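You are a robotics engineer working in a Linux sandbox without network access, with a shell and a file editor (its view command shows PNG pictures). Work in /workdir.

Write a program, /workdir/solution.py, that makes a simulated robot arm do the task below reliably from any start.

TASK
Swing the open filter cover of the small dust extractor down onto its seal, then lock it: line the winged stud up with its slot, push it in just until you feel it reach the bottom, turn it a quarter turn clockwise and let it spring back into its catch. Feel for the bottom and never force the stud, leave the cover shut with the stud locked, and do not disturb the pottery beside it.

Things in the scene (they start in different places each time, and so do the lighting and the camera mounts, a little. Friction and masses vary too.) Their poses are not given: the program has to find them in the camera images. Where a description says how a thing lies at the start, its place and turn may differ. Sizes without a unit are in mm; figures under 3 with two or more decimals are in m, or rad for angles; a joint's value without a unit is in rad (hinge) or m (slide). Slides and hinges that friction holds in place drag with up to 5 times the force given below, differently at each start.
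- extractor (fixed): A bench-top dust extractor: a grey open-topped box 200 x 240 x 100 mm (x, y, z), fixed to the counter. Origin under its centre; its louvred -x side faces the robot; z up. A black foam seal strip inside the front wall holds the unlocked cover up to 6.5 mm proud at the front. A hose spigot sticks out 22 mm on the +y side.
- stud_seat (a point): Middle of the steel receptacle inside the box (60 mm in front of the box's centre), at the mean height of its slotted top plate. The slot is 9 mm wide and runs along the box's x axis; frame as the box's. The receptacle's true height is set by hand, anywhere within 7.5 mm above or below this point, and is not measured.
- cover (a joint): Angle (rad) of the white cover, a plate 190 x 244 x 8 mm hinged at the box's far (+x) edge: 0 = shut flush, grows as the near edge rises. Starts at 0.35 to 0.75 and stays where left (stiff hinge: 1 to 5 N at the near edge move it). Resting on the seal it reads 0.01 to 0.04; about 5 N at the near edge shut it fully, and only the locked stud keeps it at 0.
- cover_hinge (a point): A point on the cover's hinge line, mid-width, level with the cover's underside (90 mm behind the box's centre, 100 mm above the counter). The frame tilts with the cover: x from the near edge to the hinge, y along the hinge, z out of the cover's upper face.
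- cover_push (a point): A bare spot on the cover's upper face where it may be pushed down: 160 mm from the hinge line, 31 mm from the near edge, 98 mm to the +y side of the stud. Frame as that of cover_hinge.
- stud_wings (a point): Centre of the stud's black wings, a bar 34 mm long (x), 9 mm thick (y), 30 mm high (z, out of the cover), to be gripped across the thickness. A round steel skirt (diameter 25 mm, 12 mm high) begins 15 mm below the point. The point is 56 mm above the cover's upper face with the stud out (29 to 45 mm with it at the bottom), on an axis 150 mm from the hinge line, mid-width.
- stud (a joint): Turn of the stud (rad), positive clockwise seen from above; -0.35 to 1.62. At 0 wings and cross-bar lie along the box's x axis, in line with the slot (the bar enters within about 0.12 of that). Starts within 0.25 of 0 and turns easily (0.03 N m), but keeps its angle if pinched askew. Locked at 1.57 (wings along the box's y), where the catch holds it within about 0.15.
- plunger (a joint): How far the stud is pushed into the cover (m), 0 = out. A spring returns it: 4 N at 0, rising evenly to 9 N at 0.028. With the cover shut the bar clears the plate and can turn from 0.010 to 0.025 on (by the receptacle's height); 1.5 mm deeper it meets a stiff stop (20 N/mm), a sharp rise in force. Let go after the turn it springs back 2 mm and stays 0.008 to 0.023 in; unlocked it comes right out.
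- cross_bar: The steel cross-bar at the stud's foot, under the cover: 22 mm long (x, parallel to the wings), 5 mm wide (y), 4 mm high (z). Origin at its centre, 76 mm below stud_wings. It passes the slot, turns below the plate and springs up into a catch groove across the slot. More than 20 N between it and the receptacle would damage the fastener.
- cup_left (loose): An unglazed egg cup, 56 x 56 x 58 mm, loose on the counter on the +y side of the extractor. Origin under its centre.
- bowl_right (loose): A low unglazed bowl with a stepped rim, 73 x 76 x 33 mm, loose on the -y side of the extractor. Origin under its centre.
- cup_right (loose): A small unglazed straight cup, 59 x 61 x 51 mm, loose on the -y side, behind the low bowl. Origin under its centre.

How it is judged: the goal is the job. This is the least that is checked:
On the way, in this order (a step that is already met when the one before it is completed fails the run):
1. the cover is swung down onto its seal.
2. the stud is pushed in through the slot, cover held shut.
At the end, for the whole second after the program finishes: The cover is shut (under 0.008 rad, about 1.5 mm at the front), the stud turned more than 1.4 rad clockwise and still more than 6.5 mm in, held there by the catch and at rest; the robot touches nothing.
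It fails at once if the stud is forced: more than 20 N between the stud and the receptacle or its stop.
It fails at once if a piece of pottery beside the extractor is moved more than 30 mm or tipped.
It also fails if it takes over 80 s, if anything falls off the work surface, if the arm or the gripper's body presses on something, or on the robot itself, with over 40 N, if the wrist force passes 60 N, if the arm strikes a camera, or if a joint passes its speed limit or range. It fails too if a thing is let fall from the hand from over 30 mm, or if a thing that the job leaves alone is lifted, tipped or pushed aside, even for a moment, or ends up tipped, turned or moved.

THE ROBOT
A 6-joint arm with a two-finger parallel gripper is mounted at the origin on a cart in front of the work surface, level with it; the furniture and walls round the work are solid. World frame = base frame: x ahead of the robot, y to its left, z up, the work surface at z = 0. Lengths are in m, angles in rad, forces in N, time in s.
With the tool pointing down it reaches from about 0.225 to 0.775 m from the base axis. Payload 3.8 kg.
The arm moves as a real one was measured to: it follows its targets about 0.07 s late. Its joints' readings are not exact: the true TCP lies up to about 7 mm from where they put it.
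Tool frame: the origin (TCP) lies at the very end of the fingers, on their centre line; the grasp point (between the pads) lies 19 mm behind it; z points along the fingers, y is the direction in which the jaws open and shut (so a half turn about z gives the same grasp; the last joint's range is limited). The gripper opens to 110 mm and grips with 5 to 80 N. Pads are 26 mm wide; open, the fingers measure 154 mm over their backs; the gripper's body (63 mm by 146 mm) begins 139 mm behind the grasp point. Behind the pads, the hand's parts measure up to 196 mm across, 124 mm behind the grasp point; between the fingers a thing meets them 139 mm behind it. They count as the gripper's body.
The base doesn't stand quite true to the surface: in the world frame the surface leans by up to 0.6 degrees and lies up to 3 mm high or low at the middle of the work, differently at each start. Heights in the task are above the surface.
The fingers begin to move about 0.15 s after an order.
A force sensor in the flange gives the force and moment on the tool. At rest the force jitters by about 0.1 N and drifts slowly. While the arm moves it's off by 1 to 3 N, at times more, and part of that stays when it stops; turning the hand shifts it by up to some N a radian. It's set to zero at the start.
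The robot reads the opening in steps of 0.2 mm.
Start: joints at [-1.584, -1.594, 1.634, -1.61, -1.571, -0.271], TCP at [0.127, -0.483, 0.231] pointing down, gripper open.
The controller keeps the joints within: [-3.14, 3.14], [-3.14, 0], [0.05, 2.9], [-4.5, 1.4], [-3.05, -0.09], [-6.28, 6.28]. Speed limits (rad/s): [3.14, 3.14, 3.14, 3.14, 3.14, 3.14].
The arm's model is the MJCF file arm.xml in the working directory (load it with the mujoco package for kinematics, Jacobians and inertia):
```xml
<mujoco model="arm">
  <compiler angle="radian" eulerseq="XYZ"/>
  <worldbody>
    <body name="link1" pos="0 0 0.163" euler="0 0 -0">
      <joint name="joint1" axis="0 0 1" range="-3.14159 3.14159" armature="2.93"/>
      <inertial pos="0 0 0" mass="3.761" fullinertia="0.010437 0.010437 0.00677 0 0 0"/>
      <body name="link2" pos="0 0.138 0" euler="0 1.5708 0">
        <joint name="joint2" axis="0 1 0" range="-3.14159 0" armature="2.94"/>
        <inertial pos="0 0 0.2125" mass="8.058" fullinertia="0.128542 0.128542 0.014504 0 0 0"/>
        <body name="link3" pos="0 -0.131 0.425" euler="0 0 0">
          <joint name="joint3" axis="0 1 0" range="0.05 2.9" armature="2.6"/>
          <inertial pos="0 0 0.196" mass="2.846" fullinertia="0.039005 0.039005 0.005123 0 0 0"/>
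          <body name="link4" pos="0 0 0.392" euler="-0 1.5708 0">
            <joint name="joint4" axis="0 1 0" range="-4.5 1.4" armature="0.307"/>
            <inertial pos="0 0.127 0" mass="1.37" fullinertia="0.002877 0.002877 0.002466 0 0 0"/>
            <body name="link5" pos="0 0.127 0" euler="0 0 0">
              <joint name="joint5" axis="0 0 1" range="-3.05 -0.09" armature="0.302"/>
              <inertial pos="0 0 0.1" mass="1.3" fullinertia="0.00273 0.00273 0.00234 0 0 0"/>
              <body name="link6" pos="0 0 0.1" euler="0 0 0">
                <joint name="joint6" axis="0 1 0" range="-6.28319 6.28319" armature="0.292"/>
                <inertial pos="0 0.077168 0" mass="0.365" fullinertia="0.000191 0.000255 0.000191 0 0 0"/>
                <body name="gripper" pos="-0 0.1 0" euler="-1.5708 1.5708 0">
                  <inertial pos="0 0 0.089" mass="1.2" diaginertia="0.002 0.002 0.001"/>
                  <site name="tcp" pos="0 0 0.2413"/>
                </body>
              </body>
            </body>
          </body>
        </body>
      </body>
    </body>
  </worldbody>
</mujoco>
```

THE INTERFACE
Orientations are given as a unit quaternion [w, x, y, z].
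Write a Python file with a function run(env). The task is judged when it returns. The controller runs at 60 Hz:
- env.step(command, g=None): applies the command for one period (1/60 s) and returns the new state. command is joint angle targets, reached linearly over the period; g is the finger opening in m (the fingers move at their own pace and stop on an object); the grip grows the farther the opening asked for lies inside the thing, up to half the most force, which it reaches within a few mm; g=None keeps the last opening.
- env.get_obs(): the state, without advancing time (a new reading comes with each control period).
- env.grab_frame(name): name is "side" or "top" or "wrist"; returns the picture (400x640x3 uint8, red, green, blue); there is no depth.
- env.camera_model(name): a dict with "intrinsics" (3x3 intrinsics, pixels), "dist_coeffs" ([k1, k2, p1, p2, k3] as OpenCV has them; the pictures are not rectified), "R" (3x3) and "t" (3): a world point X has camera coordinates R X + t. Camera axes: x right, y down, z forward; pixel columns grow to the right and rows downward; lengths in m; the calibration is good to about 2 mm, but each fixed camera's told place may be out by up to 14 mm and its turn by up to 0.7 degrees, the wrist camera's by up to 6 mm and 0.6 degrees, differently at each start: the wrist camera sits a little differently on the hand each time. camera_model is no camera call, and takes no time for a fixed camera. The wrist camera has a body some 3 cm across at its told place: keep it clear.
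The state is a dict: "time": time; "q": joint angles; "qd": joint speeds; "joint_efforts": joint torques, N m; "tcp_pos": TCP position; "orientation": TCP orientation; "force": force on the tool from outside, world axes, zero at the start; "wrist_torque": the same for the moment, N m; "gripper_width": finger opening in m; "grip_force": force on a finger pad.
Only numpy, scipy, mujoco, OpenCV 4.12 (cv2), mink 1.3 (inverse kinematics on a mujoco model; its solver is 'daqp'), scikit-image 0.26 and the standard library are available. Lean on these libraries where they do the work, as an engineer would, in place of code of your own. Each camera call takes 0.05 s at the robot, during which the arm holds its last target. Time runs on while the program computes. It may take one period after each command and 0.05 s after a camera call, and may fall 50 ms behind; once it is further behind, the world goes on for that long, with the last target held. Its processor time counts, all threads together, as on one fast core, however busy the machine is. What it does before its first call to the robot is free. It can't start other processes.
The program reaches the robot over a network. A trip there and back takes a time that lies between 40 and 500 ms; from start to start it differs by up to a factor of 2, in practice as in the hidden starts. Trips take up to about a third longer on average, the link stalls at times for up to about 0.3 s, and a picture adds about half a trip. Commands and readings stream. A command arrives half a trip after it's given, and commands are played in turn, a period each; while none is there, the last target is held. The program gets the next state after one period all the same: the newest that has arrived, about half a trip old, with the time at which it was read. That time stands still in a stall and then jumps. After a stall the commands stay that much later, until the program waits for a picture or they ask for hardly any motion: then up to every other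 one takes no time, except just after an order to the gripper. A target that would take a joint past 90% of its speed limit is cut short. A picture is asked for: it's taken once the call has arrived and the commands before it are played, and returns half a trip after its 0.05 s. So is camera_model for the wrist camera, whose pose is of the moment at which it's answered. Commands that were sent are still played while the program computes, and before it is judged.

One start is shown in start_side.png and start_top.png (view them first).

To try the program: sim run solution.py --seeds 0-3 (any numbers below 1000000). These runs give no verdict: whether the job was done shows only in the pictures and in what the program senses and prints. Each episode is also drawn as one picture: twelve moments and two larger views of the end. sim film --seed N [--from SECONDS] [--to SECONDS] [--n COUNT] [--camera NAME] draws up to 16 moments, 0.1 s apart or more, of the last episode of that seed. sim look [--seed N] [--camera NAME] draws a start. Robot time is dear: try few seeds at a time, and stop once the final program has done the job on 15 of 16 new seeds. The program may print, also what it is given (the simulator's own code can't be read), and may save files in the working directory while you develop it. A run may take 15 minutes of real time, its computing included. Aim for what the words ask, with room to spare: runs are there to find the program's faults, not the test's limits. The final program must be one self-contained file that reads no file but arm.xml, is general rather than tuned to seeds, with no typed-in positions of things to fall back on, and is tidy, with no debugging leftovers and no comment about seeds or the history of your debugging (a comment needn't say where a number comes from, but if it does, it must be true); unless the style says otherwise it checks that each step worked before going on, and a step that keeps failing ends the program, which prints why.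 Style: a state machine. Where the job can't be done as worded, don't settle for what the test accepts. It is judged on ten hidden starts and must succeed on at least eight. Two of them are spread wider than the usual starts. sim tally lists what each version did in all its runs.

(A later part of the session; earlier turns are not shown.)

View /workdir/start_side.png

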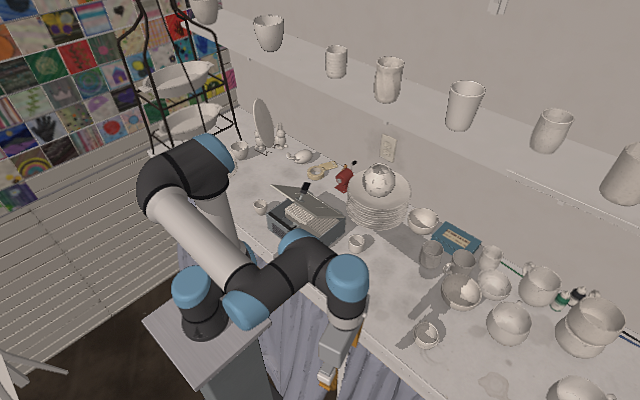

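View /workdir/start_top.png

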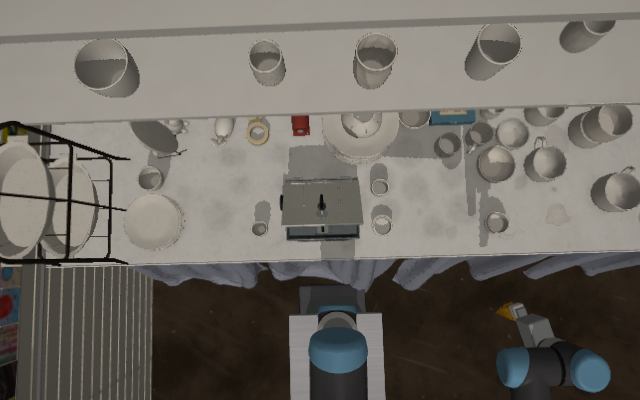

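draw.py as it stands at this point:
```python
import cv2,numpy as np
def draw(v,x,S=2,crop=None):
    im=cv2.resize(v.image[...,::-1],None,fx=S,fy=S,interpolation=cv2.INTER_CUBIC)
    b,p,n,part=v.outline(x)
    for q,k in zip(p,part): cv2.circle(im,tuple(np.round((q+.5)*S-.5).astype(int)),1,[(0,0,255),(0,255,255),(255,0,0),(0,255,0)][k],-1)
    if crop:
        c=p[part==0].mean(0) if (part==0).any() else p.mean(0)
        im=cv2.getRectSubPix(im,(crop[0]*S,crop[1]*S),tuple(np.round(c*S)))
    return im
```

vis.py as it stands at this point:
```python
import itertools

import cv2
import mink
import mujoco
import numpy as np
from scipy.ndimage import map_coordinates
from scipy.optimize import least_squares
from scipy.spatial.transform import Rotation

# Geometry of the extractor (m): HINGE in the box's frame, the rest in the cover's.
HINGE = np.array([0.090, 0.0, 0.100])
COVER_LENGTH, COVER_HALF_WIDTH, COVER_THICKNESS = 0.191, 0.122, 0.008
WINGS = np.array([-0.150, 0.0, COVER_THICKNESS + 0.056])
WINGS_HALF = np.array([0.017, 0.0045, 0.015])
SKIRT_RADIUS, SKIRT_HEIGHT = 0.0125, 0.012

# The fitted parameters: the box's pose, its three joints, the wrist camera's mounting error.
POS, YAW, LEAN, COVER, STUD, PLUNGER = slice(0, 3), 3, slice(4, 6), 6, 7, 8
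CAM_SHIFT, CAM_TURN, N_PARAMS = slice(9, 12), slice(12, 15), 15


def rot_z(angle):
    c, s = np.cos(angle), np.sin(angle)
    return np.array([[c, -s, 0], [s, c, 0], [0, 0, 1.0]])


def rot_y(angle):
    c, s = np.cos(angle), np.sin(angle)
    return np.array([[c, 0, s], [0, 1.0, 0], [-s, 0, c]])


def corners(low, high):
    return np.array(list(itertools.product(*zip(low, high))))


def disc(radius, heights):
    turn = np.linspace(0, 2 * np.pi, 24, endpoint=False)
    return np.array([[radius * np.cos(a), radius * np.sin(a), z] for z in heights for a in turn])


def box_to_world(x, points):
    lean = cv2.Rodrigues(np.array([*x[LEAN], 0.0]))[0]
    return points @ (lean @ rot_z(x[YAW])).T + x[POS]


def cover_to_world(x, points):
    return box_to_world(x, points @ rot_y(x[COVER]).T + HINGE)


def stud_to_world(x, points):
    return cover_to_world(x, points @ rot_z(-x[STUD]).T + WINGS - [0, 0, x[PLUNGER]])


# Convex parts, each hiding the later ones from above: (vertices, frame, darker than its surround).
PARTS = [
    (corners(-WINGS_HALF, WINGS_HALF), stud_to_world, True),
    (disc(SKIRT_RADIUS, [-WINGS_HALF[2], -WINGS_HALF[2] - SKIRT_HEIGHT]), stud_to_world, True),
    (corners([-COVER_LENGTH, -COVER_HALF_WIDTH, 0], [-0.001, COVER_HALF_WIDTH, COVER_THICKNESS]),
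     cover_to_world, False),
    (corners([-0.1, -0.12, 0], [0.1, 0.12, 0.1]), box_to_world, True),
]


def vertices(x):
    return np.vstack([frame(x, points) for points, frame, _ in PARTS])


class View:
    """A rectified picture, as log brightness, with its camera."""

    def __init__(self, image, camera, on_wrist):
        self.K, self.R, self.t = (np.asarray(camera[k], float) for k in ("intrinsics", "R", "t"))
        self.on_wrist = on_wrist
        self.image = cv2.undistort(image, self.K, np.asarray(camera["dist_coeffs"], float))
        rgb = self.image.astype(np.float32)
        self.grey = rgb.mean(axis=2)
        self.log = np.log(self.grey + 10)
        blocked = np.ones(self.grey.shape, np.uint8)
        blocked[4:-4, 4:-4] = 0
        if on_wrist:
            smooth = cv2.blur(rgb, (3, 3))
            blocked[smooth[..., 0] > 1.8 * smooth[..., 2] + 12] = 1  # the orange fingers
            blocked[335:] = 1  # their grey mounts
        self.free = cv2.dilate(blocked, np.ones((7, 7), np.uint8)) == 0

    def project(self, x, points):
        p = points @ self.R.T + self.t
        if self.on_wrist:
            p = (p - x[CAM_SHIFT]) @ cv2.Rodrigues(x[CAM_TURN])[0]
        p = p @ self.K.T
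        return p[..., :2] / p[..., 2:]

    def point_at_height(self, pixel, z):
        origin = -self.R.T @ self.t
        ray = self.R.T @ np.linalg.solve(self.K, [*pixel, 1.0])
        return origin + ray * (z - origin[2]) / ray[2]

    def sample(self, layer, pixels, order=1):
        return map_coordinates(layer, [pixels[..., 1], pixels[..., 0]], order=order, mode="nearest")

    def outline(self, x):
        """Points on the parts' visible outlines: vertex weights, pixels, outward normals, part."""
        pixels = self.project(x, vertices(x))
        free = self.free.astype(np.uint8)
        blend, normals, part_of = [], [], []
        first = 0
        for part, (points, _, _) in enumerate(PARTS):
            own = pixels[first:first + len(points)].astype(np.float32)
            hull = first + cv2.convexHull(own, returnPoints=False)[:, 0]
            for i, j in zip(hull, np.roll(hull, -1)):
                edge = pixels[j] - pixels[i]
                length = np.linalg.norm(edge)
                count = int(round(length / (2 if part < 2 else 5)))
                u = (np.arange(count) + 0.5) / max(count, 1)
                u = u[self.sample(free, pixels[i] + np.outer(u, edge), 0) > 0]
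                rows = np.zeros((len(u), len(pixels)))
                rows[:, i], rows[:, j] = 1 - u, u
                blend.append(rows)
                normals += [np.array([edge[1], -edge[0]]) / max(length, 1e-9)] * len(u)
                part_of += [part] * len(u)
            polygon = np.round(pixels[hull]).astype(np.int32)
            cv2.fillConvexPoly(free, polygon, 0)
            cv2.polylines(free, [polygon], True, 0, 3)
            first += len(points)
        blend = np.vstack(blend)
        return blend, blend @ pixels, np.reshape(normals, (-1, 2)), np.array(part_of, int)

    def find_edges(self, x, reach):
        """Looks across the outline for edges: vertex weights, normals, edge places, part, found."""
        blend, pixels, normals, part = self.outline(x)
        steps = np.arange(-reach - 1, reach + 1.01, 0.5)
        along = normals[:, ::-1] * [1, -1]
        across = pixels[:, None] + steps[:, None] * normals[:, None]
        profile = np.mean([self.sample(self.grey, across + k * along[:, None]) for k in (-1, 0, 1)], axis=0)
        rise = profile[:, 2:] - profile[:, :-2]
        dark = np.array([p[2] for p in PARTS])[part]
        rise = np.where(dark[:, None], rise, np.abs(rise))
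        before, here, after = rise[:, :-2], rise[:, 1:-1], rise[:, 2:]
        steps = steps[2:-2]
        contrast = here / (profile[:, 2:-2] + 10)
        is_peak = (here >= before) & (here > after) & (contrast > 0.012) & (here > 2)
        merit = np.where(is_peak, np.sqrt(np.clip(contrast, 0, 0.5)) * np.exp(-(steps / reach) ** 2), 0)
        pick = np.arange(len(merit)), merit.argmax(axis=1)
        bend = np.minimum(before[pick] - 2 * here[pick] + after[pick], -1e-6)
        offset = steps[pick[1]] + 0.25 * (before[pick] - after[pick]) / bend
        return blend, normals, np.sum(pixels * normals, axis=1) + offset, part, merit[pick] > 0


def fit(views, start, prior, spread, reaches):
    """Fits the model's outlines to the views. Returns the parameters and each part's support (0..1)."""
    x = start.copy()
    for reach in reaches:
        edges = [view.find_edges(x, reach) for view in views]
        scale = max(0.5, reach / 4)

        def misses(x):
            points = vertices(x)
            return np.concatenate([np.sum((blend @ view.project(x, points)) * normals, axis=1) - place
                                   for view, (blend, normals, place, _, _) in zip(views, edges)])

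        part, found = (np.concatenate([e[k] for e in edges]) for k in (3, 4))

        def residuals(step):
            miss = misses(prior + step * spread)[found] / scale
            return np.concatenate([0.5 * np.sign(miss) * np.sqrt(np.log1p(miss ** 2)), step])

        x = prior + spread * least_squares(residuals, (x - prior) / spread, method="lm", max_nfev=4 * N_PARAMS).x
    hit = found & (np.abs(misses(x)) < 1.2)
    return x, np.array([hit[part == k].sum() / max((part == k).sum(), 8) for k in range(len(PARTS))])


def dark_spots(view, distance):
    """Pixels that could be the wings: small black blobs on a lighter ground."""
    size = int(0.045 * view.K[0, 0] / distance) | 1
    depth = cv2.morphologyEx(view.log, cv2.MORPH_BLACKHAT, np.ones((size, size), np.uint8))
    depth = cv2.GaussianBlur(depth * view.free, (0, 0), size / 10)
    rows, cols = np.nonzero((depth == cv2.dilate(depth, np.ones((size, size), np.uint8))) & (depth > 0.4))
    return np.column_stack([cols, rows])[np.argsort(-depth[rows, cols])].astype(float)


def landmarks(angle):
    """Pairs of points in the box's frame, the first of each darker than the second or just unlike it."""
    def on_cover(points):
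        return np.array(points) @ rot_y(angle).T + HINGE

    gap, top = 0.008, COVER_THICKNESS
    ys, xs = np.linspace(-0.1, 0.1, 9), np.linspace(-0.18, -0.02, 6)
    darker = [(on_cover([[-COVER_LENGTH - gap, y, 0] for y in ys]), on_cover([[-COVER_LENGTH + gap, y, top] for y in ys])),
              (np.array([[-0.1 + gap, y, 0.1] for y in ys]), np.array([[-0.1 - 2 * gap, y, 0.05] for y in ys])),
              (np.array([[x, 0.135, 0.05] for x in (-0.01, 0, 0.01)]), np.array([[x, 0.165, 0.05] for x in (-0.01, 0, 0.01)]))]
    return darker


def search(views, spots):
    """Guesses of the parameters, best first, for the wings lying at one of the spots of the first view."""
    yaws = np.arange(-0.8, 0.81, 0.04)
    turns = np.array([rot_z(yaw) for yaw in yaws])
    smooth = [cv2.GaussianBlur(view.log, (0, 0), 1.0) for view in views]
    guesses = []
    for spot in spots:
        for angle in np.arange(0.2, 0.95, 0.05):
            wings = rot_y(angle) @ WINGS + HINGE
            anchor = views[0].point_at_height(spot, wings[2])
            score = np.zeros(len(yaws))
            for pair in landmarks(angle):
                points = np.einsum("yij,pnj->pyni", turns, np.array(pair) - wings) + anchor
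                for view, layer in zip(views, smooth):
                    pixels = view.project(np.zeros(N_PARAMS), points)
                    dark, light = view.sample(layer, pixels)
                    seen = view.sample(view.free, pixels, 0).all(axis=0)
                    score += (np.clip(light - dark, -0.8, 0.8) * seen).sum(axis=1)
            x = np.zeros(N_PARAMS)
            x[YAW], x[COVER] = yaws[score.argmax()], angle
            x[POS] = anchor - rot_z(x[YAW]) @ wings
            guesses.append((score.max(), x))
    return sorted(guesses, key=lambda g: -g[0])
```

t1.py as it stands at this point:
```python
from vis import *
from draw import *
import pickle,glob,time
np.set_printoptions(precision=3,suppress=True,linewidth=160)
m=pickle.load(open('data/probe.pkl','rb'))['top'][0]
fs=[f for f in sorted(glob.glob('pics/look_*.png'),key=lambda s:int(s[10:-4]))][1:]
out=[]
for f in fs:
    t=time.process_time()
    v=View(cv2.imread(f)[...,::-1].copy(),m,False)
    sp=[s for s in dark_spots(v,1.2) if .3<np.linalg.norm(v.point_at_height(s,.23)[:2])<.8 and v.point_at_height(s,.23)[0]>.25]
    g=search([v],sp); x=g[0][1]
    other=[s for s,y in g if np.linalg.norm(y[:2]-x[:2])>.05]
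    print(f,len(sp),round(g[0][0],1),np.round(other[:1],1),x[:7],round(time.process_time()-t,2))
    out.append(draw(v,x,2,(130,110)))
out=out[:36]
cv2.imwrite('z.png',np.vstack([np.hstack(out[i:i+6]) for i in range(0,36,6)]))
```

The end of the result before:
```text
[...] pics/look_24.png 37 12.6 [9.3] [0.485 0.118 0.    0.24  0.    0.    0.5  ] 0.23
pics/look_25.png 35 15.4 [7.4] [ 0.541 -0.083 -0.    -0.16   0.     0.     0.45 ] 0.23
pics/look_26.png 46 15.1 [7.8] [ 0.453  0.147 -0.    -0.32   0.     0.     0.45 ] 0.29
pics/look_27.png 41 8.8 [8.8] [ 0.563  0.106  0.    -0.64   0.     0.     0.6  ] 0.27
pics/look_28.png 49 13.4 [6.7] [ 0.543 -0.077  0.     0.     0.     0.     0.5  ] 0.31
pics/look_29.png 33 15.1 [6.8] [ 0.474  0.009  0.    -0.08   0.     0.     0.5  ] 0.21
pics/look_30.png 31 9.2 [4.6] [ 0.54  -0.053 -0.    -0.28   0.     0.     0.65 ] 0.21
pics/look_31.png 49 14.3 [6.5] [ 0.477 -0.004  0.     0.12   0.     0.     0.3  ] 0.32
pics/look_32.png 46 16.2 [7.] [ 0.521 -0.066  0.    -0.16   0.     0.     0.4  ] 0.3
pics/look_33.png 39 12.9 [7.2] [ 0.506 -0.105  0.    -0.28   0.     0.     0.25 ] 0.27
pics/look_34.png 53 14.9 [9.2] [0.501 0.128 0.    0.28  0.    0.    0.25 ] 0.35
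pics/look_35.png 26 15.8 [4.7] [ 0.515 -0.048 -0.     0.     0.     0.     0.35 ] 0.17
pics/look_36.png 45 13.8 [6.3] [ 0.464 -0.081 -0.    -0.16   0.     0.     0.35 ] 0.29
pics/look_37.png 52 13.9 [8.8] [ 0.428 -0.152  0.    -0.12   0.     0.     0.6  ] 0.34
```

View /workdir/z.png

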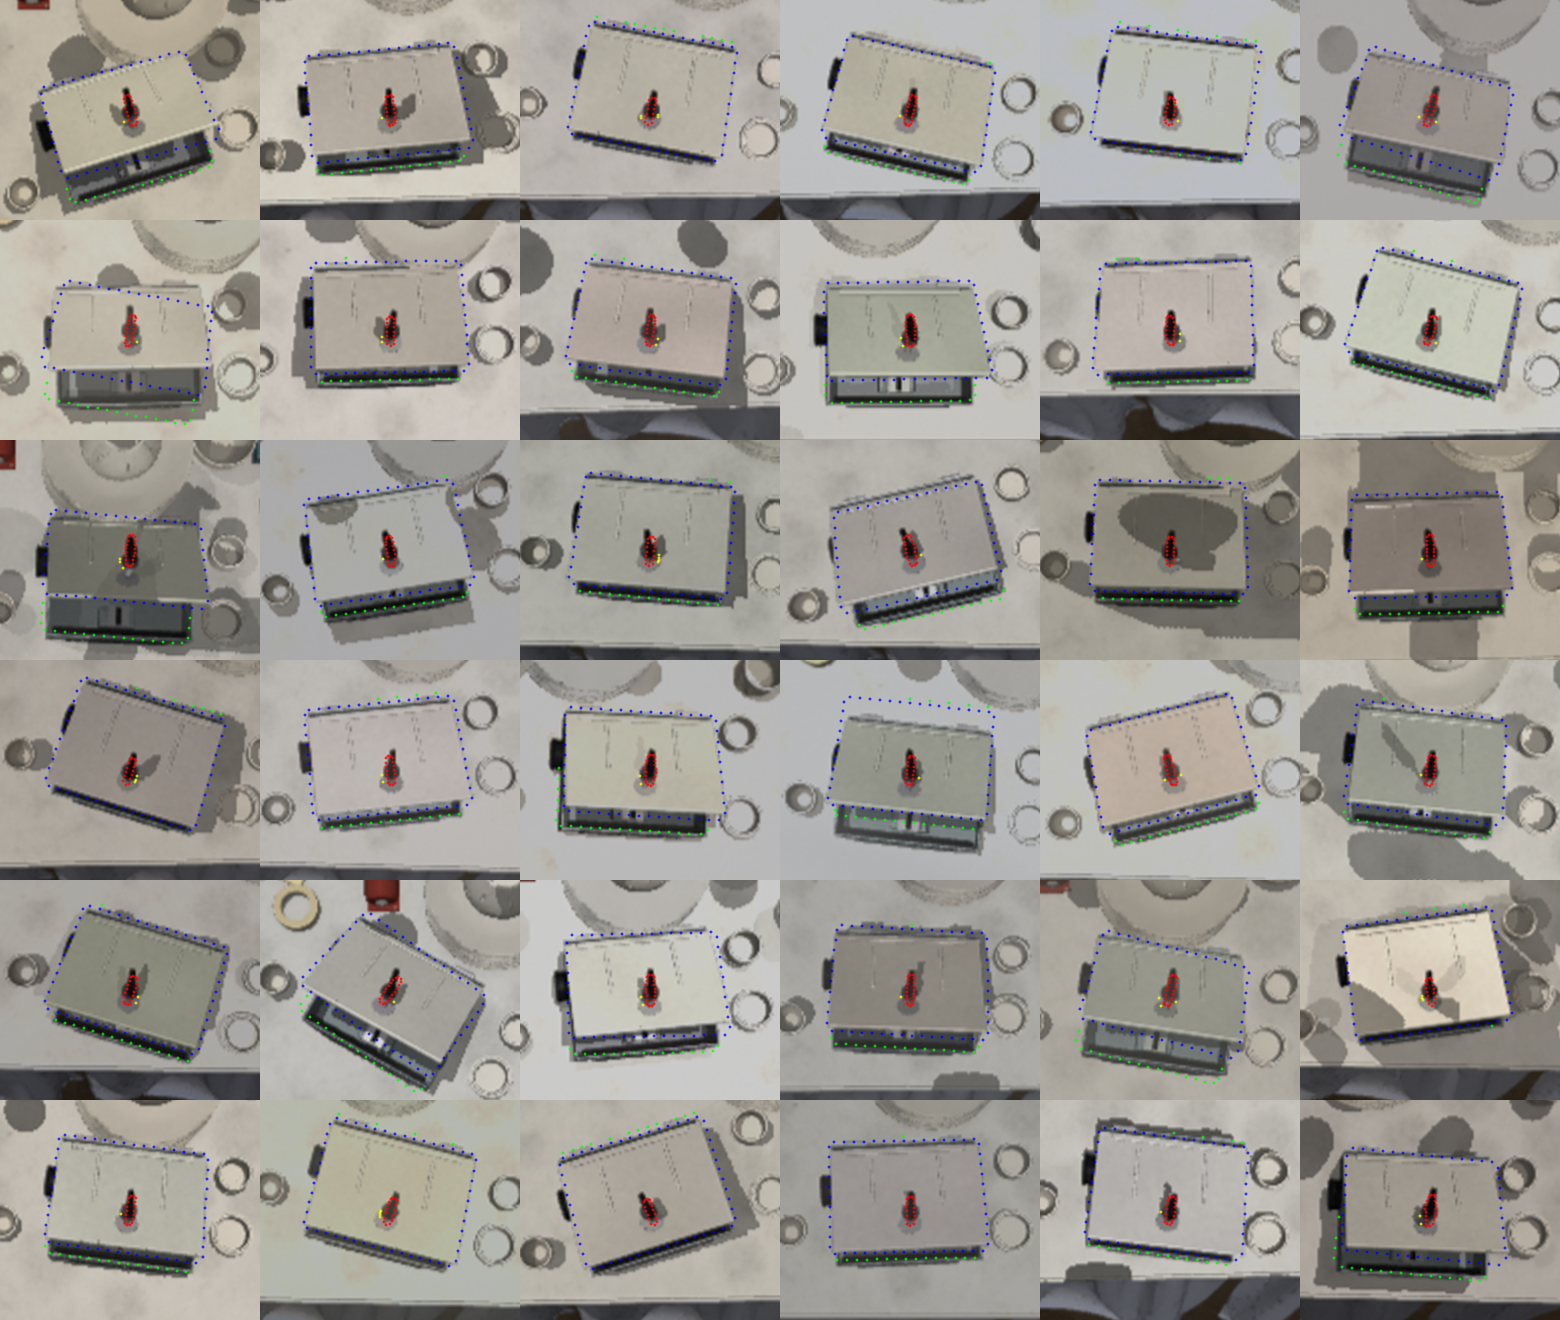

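```bash
cd /workdir; python - <<'E'
s=open('vis.py').read()
i=s.index('def landmarks')
s=s[:i]+'''def landmarks(angle):
    """Two arrays of points in the box's frame; each of the first looks darker than its fellow in the second."""
    def on_cover(point):
        return rot_y(angle) @ point + HINGE

    pairs = []
    for y in np.linspace(-0.1, 0.1, 9):
        pairs.append((on_cover([-COVER_LENGTH - 0.008, y, 0]), on_cover([-COVER_LENGTH + 0.012, y, COVER_THICKNESS])))
        pairs.append(([-0.09, y, 0.1], [-0.125, y, 0.05]))  # seal, counter in front
    for x in (-0.01, 0.0, 0.01):
        pairs.append(([x, 0.135, 0.05], [x, 0.165, 0.05]))  # spigot, counter beside it
    for x, y in itertools.product((-0.17, -0.11, -0.05), (-0.09, -0.035, 0.035, 0.09)):
        pairs.append((on_cover(DARK_SPOT), on_cover([x, y, COVER_THICKNESS])))
    return np.array(pairs).swapaxes(0, 1)


def search(views, spots):
    """Guesses of the parameters, best first, with the stud at one of the spots of the first view."""
    yaws = np.arange(-1.0, 1.01, 0.04)
    turns = np.array([rot_z(yaw) for yaw in yaws])
    smooth = [cv2.GaussianBlur(view.log, (0, 0), 1.0) for view in views]
    guesses = []
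    for angle in np.arange(0.2, 0.95, 0.06):
        stud = rot_y(angle) @ DARK_SPOT + HINGE
        around = np.einsum("yij,pnj->pyni", turns, landmarks(angle) - stud)
        for spot in spots:
            anchor = views[0].point_at_height(spot, stud[2])
            score = np.zeros(len(yaws))
            for view, layer in zip(views, smooth):
                pixels = view.project(np.zeros(N_PARAMS), around + anchor)
                dark, light = view.sample(layer, pixels)
                seen = view.sample(view.free, pixels, 0).all(axis=0)
                score += (np.clip(light - dark, -0.8, 0.8) * seen).sum(axis=1)
            x = np.zeros(N_PARAMS)
            x[YAW], x[COVER] = yaws[score.argmax()], angle
            x[POS] = anchor - rot_z(x[YAW]) @ stud
            guesses.append((score.max(), x))
    return [x for _, x in sorted(guesses, key=lambda guess: -guess[0])]


def spreads(place, height, yaw, lean, cover, stud, plunger, cam_shift, cam_turn):
    return np.array([place, place, height, yaw, lean, lean, cover, stud, plunger] + [cam_shift] * 3 + [cam_turn] * 3)


def locate(views, spots, spread, reaches, tries):
    """The best-supported fit among the best guesses, and its support."""
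    fits = [fit(views, guess, guess, spread, reaches) for guess in search(views, spots)[:tries]]
    return max(fits, key=lambda result: result[1] @ SUPPORT_WEIGHTS, default=(None, np.zeros(len(PARTS))))
'''
s=s.replace("SKIRT_RADIUS, SKIRT_HEIGHT = 0.0125, 0.012\n","SKIRT_RADIUS, SKIRT_HEIGHT = 0.0125, 0.012\nDARK_SPOT = WINGS - [0, 0, 0.007]  # middle of the blob that wings and skirt make together\n")
s=s.replace("\n\n\ndef vertices","\nSUPPORT_WEIGHTS = np.array([0.3, 0.0, 0.45, 0.25])\n\n\ndef vertices")
open('vis.py','w').write(s)
s=open('t1.py').read()
s=s.replace("g=search([v],sp); x=g[0][1]","g=search([v],sp); x,sup=locate([v],sp,spreads(.02,.01,.1,.005,.1,.1,1e-4,1e-6,1e-6),(4,3,2),8)").replace("other=[s for s,y in g if np.linalg.norm(y[:2]-x[:2])>.05]","other=[s for s,y in enumerate(g) if np.linalg.norm(y[:2]-x[:2])>.07]").replace("round(g[0][0],1)","sup")
open('t1.py','w').write(s)
E
export OMP_NUM_THREADS=1 OPENBLAS_NUM_THREADS=1; python t1.py; cp z.png z1.png
cat > t2.py <<'E'
from vis import *
from draw import *
import pickle,glob,time
np.set_printoptions(precision=4,suppress=True,linewidth=180)
out=[]
for f in sorted(glob.glob('data/e1*')):
    D=pickle.load(open(f,'rb'))
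    v=View(D['top'][1],D['top'][0],False)
    sp=[s for s in dark_spots(v,1.2) if .3<np.linalg.norm(v.point_at_height(s,.23)[:2])<.8 and v.point_at_height(s,.23)[0]>.25]
    x0,sup=locate([v],sp,spreads(.02,.01,.1,.005,.1,.1,1e-4,1e-6,1e-6),(4,3,2),8);print(x0,sup)
    t=time.process_time()
    V=[View(im,m,True) for m,im,o in D['views']]
    w=cover_to_world(x0,DARK_SPOT)
    sp=[s for s in dark_spots(V[0],.33) if np.linalg.norm(V[0].point_at_height(s,w[2])-w)<.06]
    x,sup=locate(V,sp,spreads(.02,.005,.1,.008,.1,.15,1e-4,.003,.006),(12,8,5,3,2),4);print(len(sp),x,sup,time.process_time()-t)
    out.append(np.hstack([draw(u,x,2,(320,260)) for u in V]))
cv2.imwrite('z.png',np.vstack(out))
E
python t2.py
```

View /workdir/z1.png

View /workdir/z.png

```text
pics/look_2.png 42 [0.9   0.125 0.854 0.85 ] [9] [ 0.552 -0.035 -0.007  0.288  0.     0.     0.717] 1.15
pics/look_3.png 56 [0.95  0.125 1.    1.   ] [4] [ 0.478 -0.035 -0.026  0.076  0.001  0.001  0.59 ] 1.3
pics/look_4.png 44 [1.    0.25  0.981 0.9  ] [4] [ 0.496  0.006 -0.011 -0.21  -0.001  0.001  0.356] 1.05
pics/look_5.png 44 [1.    0.25  0.98  0.952] [4] [ 0.427  0.019  0.003 -0.248 -0.    -0.     0.62 ] 1.35
pics/look_6.png 53 [0.882 0.25  0.962 1.   ] [4] [ 0.493  0.154 -0.015 -0.131 -0.001  0.001  0.358] 1.13
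pics/look_7.png 39 [0.75  0.25  0.979 0.952] [6] [ 0.507 -0.001 -0.015 -0.224 -0.     0.001  0.814] 1.06
pics/look_8.png 36 [0.65  0.5   0.936 0.952] [8] [ 0.499  0.052 -0.018 -0.004  0.002  0.001  0.771] 1.1
pics/look_9.png 49 [0.75  0.25  0.863 0.882] [6] [ 0.522 -0.017 -0.012  0.018  0.     0.     0.484] 1.17
pics/look_10.png 38 [0.8   0.125 1.    0.941] [6] [ 0.456  0.086 -0.019 -0.137 -0.001  0.001  0.612] 1.24
pics/look_11.png 46 [0.8  0.25 1.   1.  ] [3] [ 0.461 -0.109 -0.008 -0.017  0.001  0.     0.711] 1.12
pics/look_12.png 42 [0.944 0.125 0.981 0.882] [4] [ 0.442  0.159 -0.006  0.016 -0.     0.001  0.492] 1.03
pics/look_13.png 54 [0.95  0.125 0.98  0.941] [5] [ 0.509  0.078 -0.022 -0.265 -0.     0.001  0.503] 1.12
pics/look_14.png 33 [0.85  0.5   0.957 1.   ] [4] [ 0.528 -0.082 -0.013 -0.061  0.002 -0.001  0.765] 1.19
pics/look_15.png 49 [0.9   0.125 0.961 1.   ] [9] [ 0.52  -0.003 -0.021  0.135 -0.001  0.001  0.563] 1.11
pics/look_16.png 62 [0.882 0.    0.962 1.   ] [5] [ 0.491  0.103 -0.001 -0.101  0.    -0.     0.338] 1.16
pics/look_17.png 46 [0.75  0.125 1.    0.947] [3] [ 0.454  0.185 -0.008  0.215  0.001  0.001  0.619] 1.11
pics/look_18.png 45 [0.941 0.125 0.961 0.944] [6] [ 0.529  0.014 -0.02  -0.041  0.    -0.     0.445] 1.12
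pics/look_19.png 25 [0.889 0.125 0.939 1.   ] [9] [ 0.474  0.007 -0.003  0.019 -0.001  0.     0.658] 0.84
pics/look_20.png 46 [0.882 0.25  0.925 0.923] [4] [ 0.475  0.072 -0.014 -0.316  0.     0.001  0.381] 1.06
pics/look_21.png 38 [0.765 0.125 0.981 0.938] [5] [ 0.498 -0.036 -0.016  0.086 -0.     0.     0.413] 0.87
pics/look_22.png 42 [0.9   0.125 0.98  1.   ] [7] [ 0.505 -0.174 -0.015 -0.07  -0.002  0.001  0.592] 1.09
pics/look_23.png 43 [0.7   0.25  0.98  0.895] [7] [ 0.496  0.083 -0.019 -0.128 -0.001  0.001  0.718] 1.1
pics/look_24.png 37 [0.95  0.125 0.961 0.941] [5] [ 0.489  0.12  -0.003  0.227  0.    -0.     0.482] 0.96
pics/look_25.png 35 [0.778 0.125 0.898 1.   ] [6] [ 0.534 -0.083 -0.009 -0.142 -0.     0.001  0.589] 1.22
pics/look_26.png 46 [0.8   0.125 0.961 0.765] [5] [ 0.444  0.152 -0.016 -0.306  0.001 -0.     0.554] 1.26
pics/look_27.png 41 [0.778 0.25  0.959 0.947] [9] [ 0.569  0.107 -0.019 -0.522 -0.001  0.001  0.664] 1.13
pics/look_28.png 49 [0.895 0.125 0.9   0.842] [7] [ 0.539 -0.078 -0.002  0.039  0.     0.001  0.586] 1.07
pics/look_29.png 33 [0.778 0.25  0.878 0.789] [7] [ 0.463  0.01  -0.01  -0.058 -0.001  0.     0.677] 1.01
pics/look_30.png 31 [0.95  0.25  0.918 0.947] [8] [ 0.552 -0.056 -0.003 -0.167  0.001  0.001  0.66 ] 1.1
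pics/look_31.png 49 [0.824 0.125 1.    0.895] [5] [ 0.477 -0.003 -0.017  0.117  0.001  0.001  0.397] 1.12
pics/look_32.png 46 [1.    0.    0.843 0.941] [6] [ 0.523 -0.067 -0.014 -0.144 -0.001 -0.001  0.473] 1.03
pics/look_33.png 39 [0.882 0.25  1.    1.   ] [5] [ 0.505 -0.106 -0.007 -0.274 -0.001 -0.002  0.335] 0.99
pics/look_34.png 53 [0.706 0.125 1.    1.   ] [5] [ 0.498  0.133 -0.007  0.285  0.001  0.001  0.36 ] 1.03
pics/look_35.png 26 [0.95  0.125 1.    0.895] [6] [ 0.505 -0.049 -0.007  0.023 -0.     0.     0.511] 0.89
pics/look_36.png 45 [1.    0.    0.943 0.778] [5] [ 0.467 -0.084 -0.006 -0.136 -0.     0.     0.353] 1.13
pics/look_37.png 52 [0.889 0.25  1.    1.   ] [6] [ 0.431 -0.154 -0.011 -0.064  0.003  0.     0.676] 1.22
[ 0.5133 -0.0079  0.0033 -0.2014 -0.0008 -0.0003  0.3193 -0.0251 -0.      0.      0.      0.      0.      0.      0.    ] [1.     0.125  0.9808 0.8889]
2 [ 0.5086  0.004   0.0036 -0.2176  0.0012  0.0004  0.3802 -0.0578 -0.     -0.0016 -0.0024  0.0007 -0.0022  0.0034  0.0015] [0.6077 0.8861 0.9627 0.7871] 1.520007631
[ 0.5513 -0.0348 -0.0084  0.2885  0.0009 -0.0001  0.72    0.0836  0.      0.      0.      0.      0.      0.      0.    ] [0.9    0.125  0.8333 0.85  ]
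1 [ 0.5568 -0.0546 -0.0005  0.2798 -0.0148  0.0117  0.6577  0.     -0.      0.0065 -0.001  -0.0004  0.006  -0.0093 -0.0043] [0.3137 0.0729 0.5567 0.8044] 1.608488805
[ 0.5043 -0.0406 -0.      0.0639  0.0018  0.0002  0.5548  0.059   0.      0.      0.      0.      0.      0.      0.    ] [0.9444 0.125  1.     0.875 ]
1 [ 0.4874 -0.0445  0.0025  0.0452  0.002   0.0136  0.5787  0.1241  0.0001 -0.0013 -0.0065 -0.0008 -0.0038 -0.0045 -0.0006] [0.5904 0.8105 0.8941 0.9083] 1.6143363950000005
```

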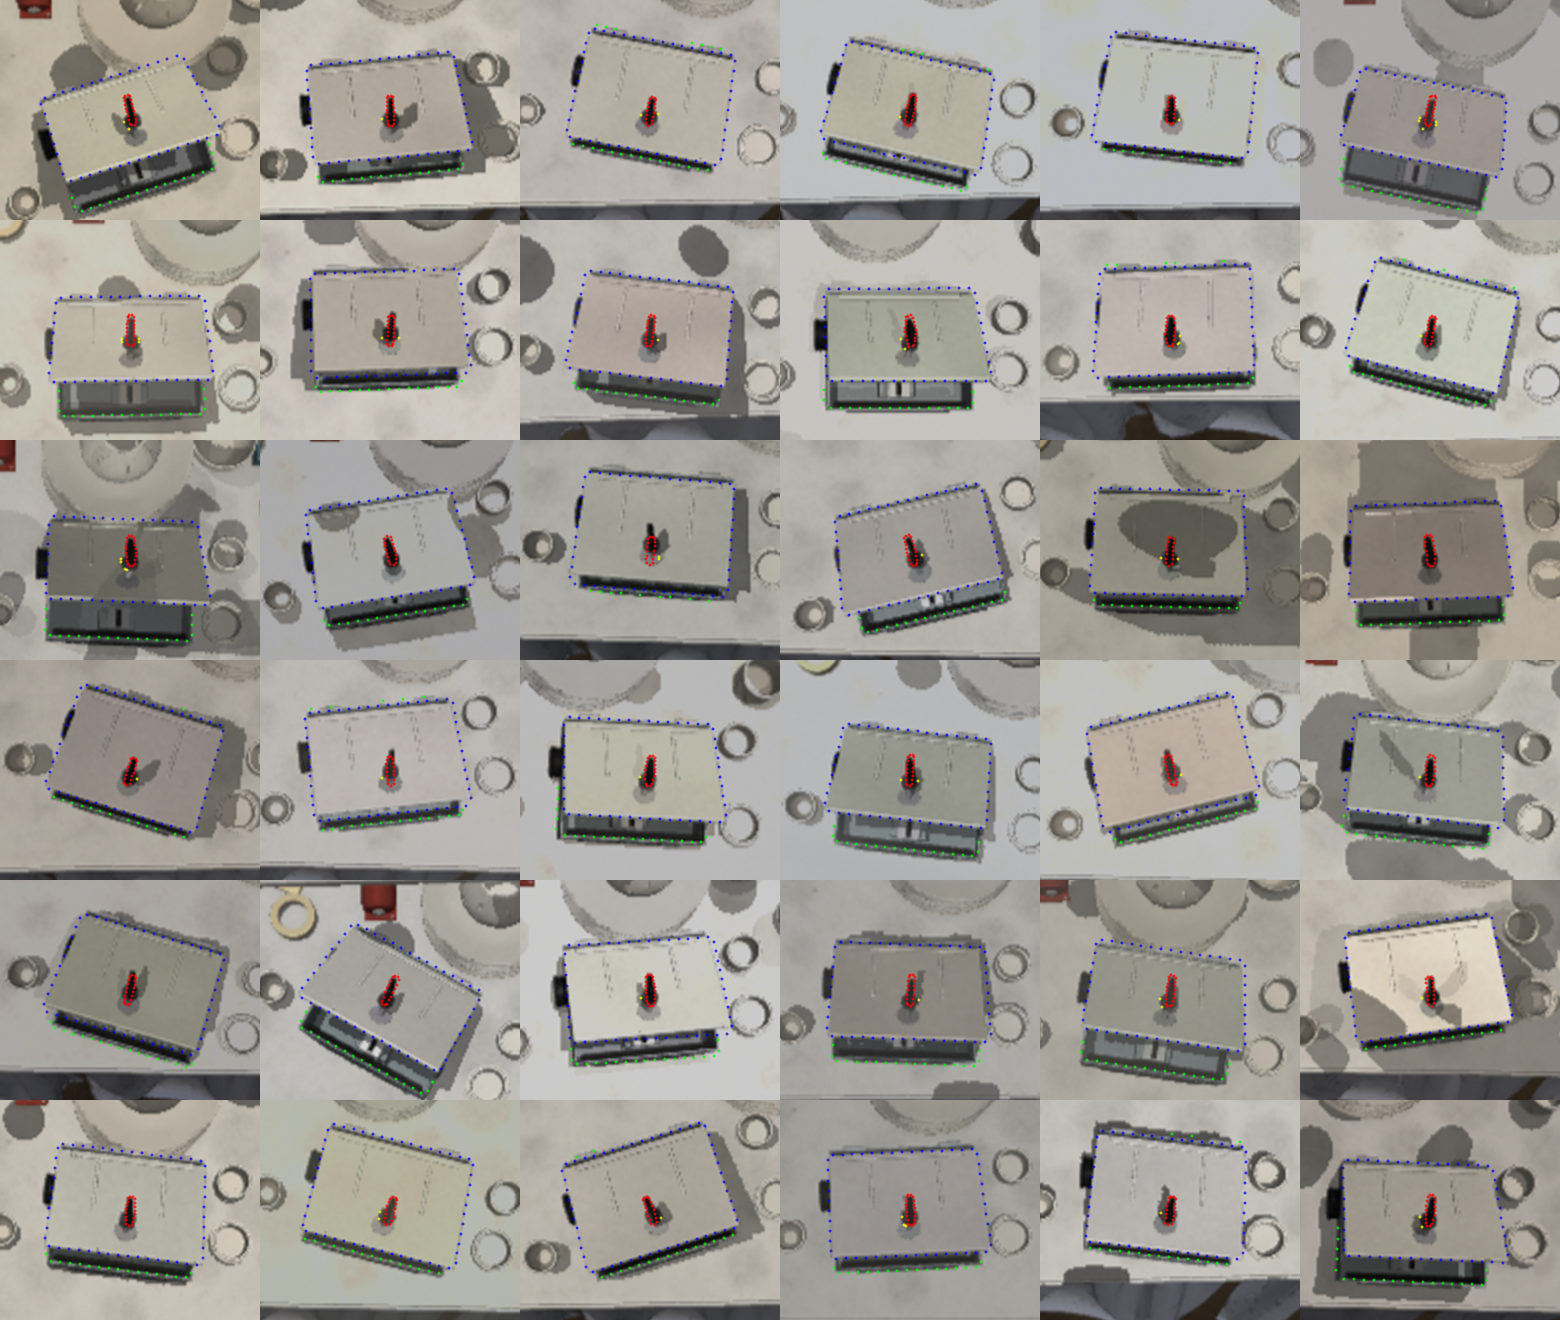

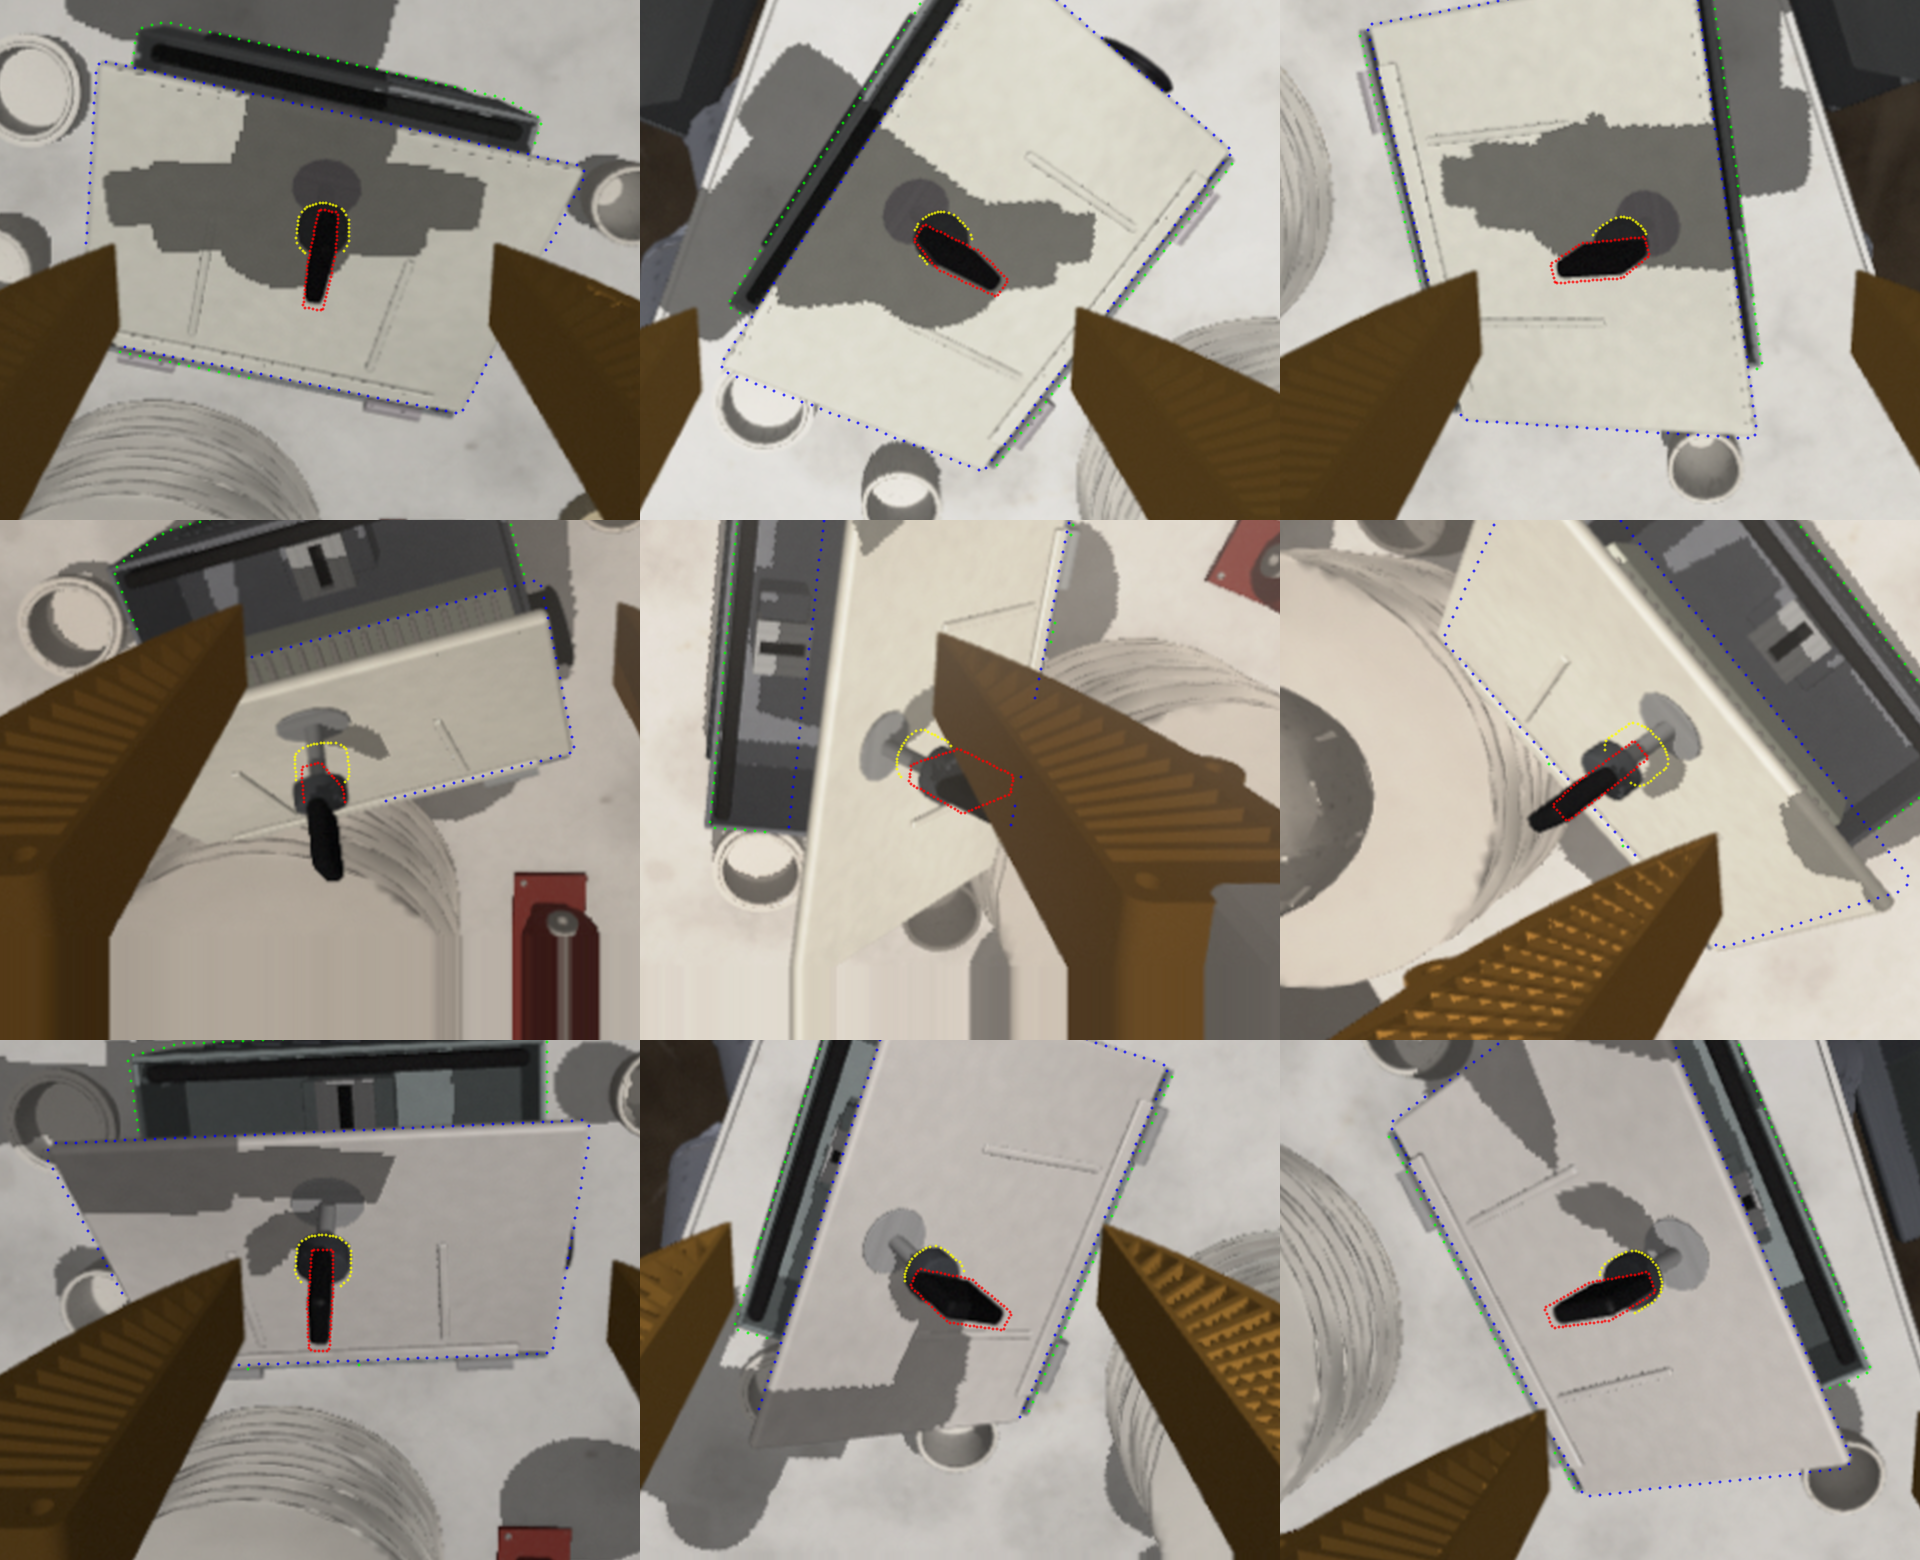

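```bash
cd /workdir; python - <<'E'
s=open('vis.py').read()
s=s.replace("1.8 * smooth[..., 2] + 12","1.45 * smooth[..., 2] + 6")
s=s.replace('''def locate(views, spots, spread, reaches, tries):
    """The best-supported fit among the best guesses, and its support."""
    fits = [fit(views, guess, guess, spread, reaches) for guess in search(views, spots)[:tries]]
''','''def best_fit(views, guesses, spread, reaches):
    """The best-supported of the fits from several guesses, and its support."""
    fits = [fit(views, guess, guess, spread, reaches) for guess in guesses]
''')
open('vis.py','w').write(s)
E
cat > arm.py <<'E'


DT = 1 / 60


class StepFailed(Exception):
    """A step did not have its effect."""


class Arm:
    """Streams poses of the downward-pointing tool to the robot and keeps its newest state."""

    def __init__(self, env):
        self.env = env
        self.kinematics = mink.Configuration(mujoco.MjModel.from_xml_path("arm.xml"))
        self.task = mink.FrameTask("tcp", "site", position_cost=1.0, orientation_cost=1.0)
        self.state = env.get_obs()
        self.q = np.array(self.state["q"])
        self.pos = np.array(self.state["tcp_pos"])
        tool_x = Rotation.from_quat(np.roll(self.state["orientation"], -1)).as_matrix()[:, 0]
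        self.yaw = np.arctan2(tool_x[1], tool_x[0])
        self.opening = None

    def step(self, pos, yaw):
        rotation = mink.SO3.from_matrix(rot_z(yaw) @ np.diag([1.0, -1.0, -1.0]))
        self.task.set_target(mink.SE3.from_rotation_and_translation(rotation, np.array(pos, float)))
        self.kinematics.update(self.q)
        for _ in range(3):
            self.kinematics.integrate_inplace(mink.solve_ik(self.kinematics, [self.task], 1.0, "daqp", 1e-8), 1.0)
        self.q, self.pos, self.yaw = self.kinematics.q.copy(), np.array(pos, float), yaw
        self.state = self.env.step(self.q, self.opening)

    def hold(self, seconds):
        """Stands still; returns the states read meanwhile."""
        states = []
        for _ in range(round(seconds / DT)):
            self.state = self.env.step(self.q, self.opening)
            states.append(self.state)
        return states

    def settle(self):
        """Waits until the readings show that the arm has played all its commands."""
        for _ in range(round(2.0 / DT)):
            self.hold(DT)
            if np.abs(self.state["q"] - self.q).max() < 0.002 and np.abs(self.state["qd"]).max() < 0.006:
                return

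    def follow(self, path, seconds):
        """Runs along path(s) -> (pos, yaw), s from 0 to 1, with least jerk."""
        for u in np.linspace(0, 1, int(seconds / DT) + 2)[1:]:
            self.step(*path(u ** 3 * (10 - 15 * u + 6 * u * u)))

    def move(self, pos, yaw=None, speed=0.2):
        start, start_yaw = self.pos, self.yaw
        shift, turn = pos - start, 0.0 if yaw is None else yaw - start_yaw
        seconds = max(0.5, np.linalg.norm(shift) / speed, abs(turn) / 1.1)
        self.follow(lambda s: (start + s * shift, start_yaw + s * turn), seconds)

    def mean_force(self, seconds=0.2):
        return np.mean([state["force"] for state in self.hold(seconds)], axis=0)

    def look(self):
        self.settle()
        return View(self.env.grab_frame("wrist"), self.env.camera_model("wrist"), on_wrist=True)
E
cat > log.py <<'E'

import pickle, os, time as _time
class Rec:
    def __init__(s,env): s.e=env; s.log=[]; s.frames=[]; s.cams=[]; s.notes={}
    def step(s,q,g=None):
        o=s.e.step(q,g); s.log.append((np.array(q),g,o)); return o
    def get_obs(s): return s.e.get_obs()
    def grab_frame(s,n):
        f=s.e.grab_frame(n); s.frames.append((n,f,len(s.log))); return f
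    def camera_model(s,n):
        m=s.e.camera_model(n); s.cams.append(m); return m
_run=run
def run(env):
    np.set_printoptions(precision=4,suppress=True,linewidth=200)
    r=Rec(env)
    try: _run(r)
    finally:
        name='data/r_%s.pkl'%('%.5f'%r.cams[0]['t'][0])[2:]
        pickle.dump(dict(log=r.log,frames=r.frames,cams=r.cams,notes=r.notes),open(name,'wb')); print(name)
E
cat > e2.py <<'E'

def run(env):
    arm=Arm(env)
    v=View(env.grab_frame('top'),env.camera_model('top'),False)
    sp=[s for s in dark_spots(v,1.2) if .3<np.linalg.norm(v.point_at_height(s,.23)[:2])<.8 and v.point_at_height(s,.23)[0]>.25]
    x0,sup=best_fit([v],search([v],sp)[:8],spreads(.02,.005,.1,.005,.1,.1,1e-4,1e-6,1e-6),(4,3,2));print(x0,sup)
    w=cover_to_world(x0,DARK_SPOT)
    arm.move(np.array([.25,-.4,.34]),1.4)
    p=np.array([min(w[0],.52),w[1],.34]);V=[]
    for d in (.8,-.8):
        arm.move(p,x0[YAW]+d,.25);V.append(arm.look())
    sp=[s for s in dark_spots(V[0],.33) if np.linalg.norm(V[0].point_at_height(s,w[2])-w)<.06]
    x,sup=best_fit(V,search(V,sp)[:3]+[x0],spreads(.02,.005,.1,.008,.1,.15,1e-4,.003,.006),(12,8,5,3,2));print(len(sp),x,sup,arm.state['time'])
    env.notes['open']=x.copy()
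    def tip(a):
        y=x.copy();y[COVER]=a
        return cover_to_world(y,np.array([-.167,.098,.008]))+rot_z(x[YAW])@[.012,0,0]
    a0=x[COVER]+.12
    arm.opening=0.
    arm.move(np.array([*tip(a0)[:2],.32]),x[YAW]);arm.move(tip(a0));arm.settle();f0=arm.mean_force()
    arm.follow(lambda s:(tip(a0+s*(.08-a0)),x[YAW]),(a0-.08)*.16/.05)
    for i in range(900):
        z=max(arm.pos[2]-.005*DT,arm.state['tcp_pos'][2]-.002)
        arm.step([*arm.pos[:2],z],arm.yaw)
        if arm.state['force'][2]-f0[2]>15:break
    arm.hold(.6);print('press',arm.state['time'],arm.state['tcp_pos'][2],arm.pos[2],tip(0)[2],arm.mean_force()-f0)
    arm.move(arm.pos+[0,0,.015],speed=.01)
    arm.move(np.array([*arm.pos[:2],.21]));arm.opening=.11
    x[COVER]=.02;w=cover_to_world(x,WINGS);V=[]
    for d in (-1.3,1.3,0):
        arm.move(w+[0,0,.04],x[YAW]+d);V.append(arm.look())
    y,sup=fit(V,x,x,spreads(.005,.005,.03,.008,.02,.15,1e-4,.003,.006),(10,6,4,2,2));print(y,sup,arm.state['time'])
    env.notes['shut']=y
E
cat vis.py arm.py e2.py log.py > dev.py; sim run dev.py --seeds 1-2
```

```text
seed 1: ran (25.3 s, 2.8 s of it while the program computed)
  peaks (forces smoothed over 0.04 s; joint_speed as a share of its limit): {'wrist_N': 23.39, 'joint_speed': 0.65}
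  printed:
    [ 0.5439 -0.0354 -0.002   0.2606  0.001   0.0005  0.7608  0.076   0.      0.      0.      0.      0.      0.      0.    ] [0.95   0.375  0.9375 0.5714]
    1 [ 0.5566 -0.0543 -0.0009  0.2783  0.0051  0.0006  0.7687  0.087  -0.      0.0001 -0.0049 -0.0016 -0.0015 -0.0018 -0.0001] [0.6186 0.6479 0.8462 0.7931] 6.1917
    press 15.0583 0.11107118110522399 0.10974122472646673 0.10750359032764871 [-6.4349  0.0411 22.262 ]
    [ 0.5565 -0.0528  0.0014  0.2757  0.0039  0.0096  0.0005  0.1103 -0.      0.0003 -0.005  -0.0008 -0.0029  0.0084  0.0025] [0.5792 0.8514 0.9894 0.5128] 23.2917
    data/r_05504.pkl
seed 2: ran (25.79 s, 2.55 s of it while the program computed)
  peaks (forces smoothed over 0.04 s; joint_speed as a share of its limit): {'wrist_N': 25.54, 'joint_speed': 0.65}
  printed:
    [ 0.5043 -0.0405  0.      0.064   0.0018  0.0002  0.5549  0.0602  0.      0.      0.      0.      0.      0.      0.    ] [0.9444 0.125  1.     0.875 ]
    1 [ 0.489  -0.0436  0.0019  0.0466 -0.      0.0043  0.5873  0.1407  0.     -0.0014 -0.0072 -0.0012 -0.0049 -0.0043 -0.0005] [0.5781 0.8871 0.8838 0.9944] 6.225
    press 15.1417 0.1096443209039118 0.10851411320352818 0.11019904943665101 [-8.336   0.6861 23.9206]
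    [ 0.4891 -0.0445  0.0006  0.045  -0.0031  0.005  -0.0215  0.1029  0.      0.0016 -0.0072 -0.0017 -0.0043 -0.0108 -0.0035] [0.6636 0.7808 0.9105 0.4224] 23.6167
    data/r_05978.pkl
seed 1 drawn, picture: /workdir/pics/film_6_1.png
seed 2 drawn, picture: /workdir/pics/film_6_2.png
2 run
```

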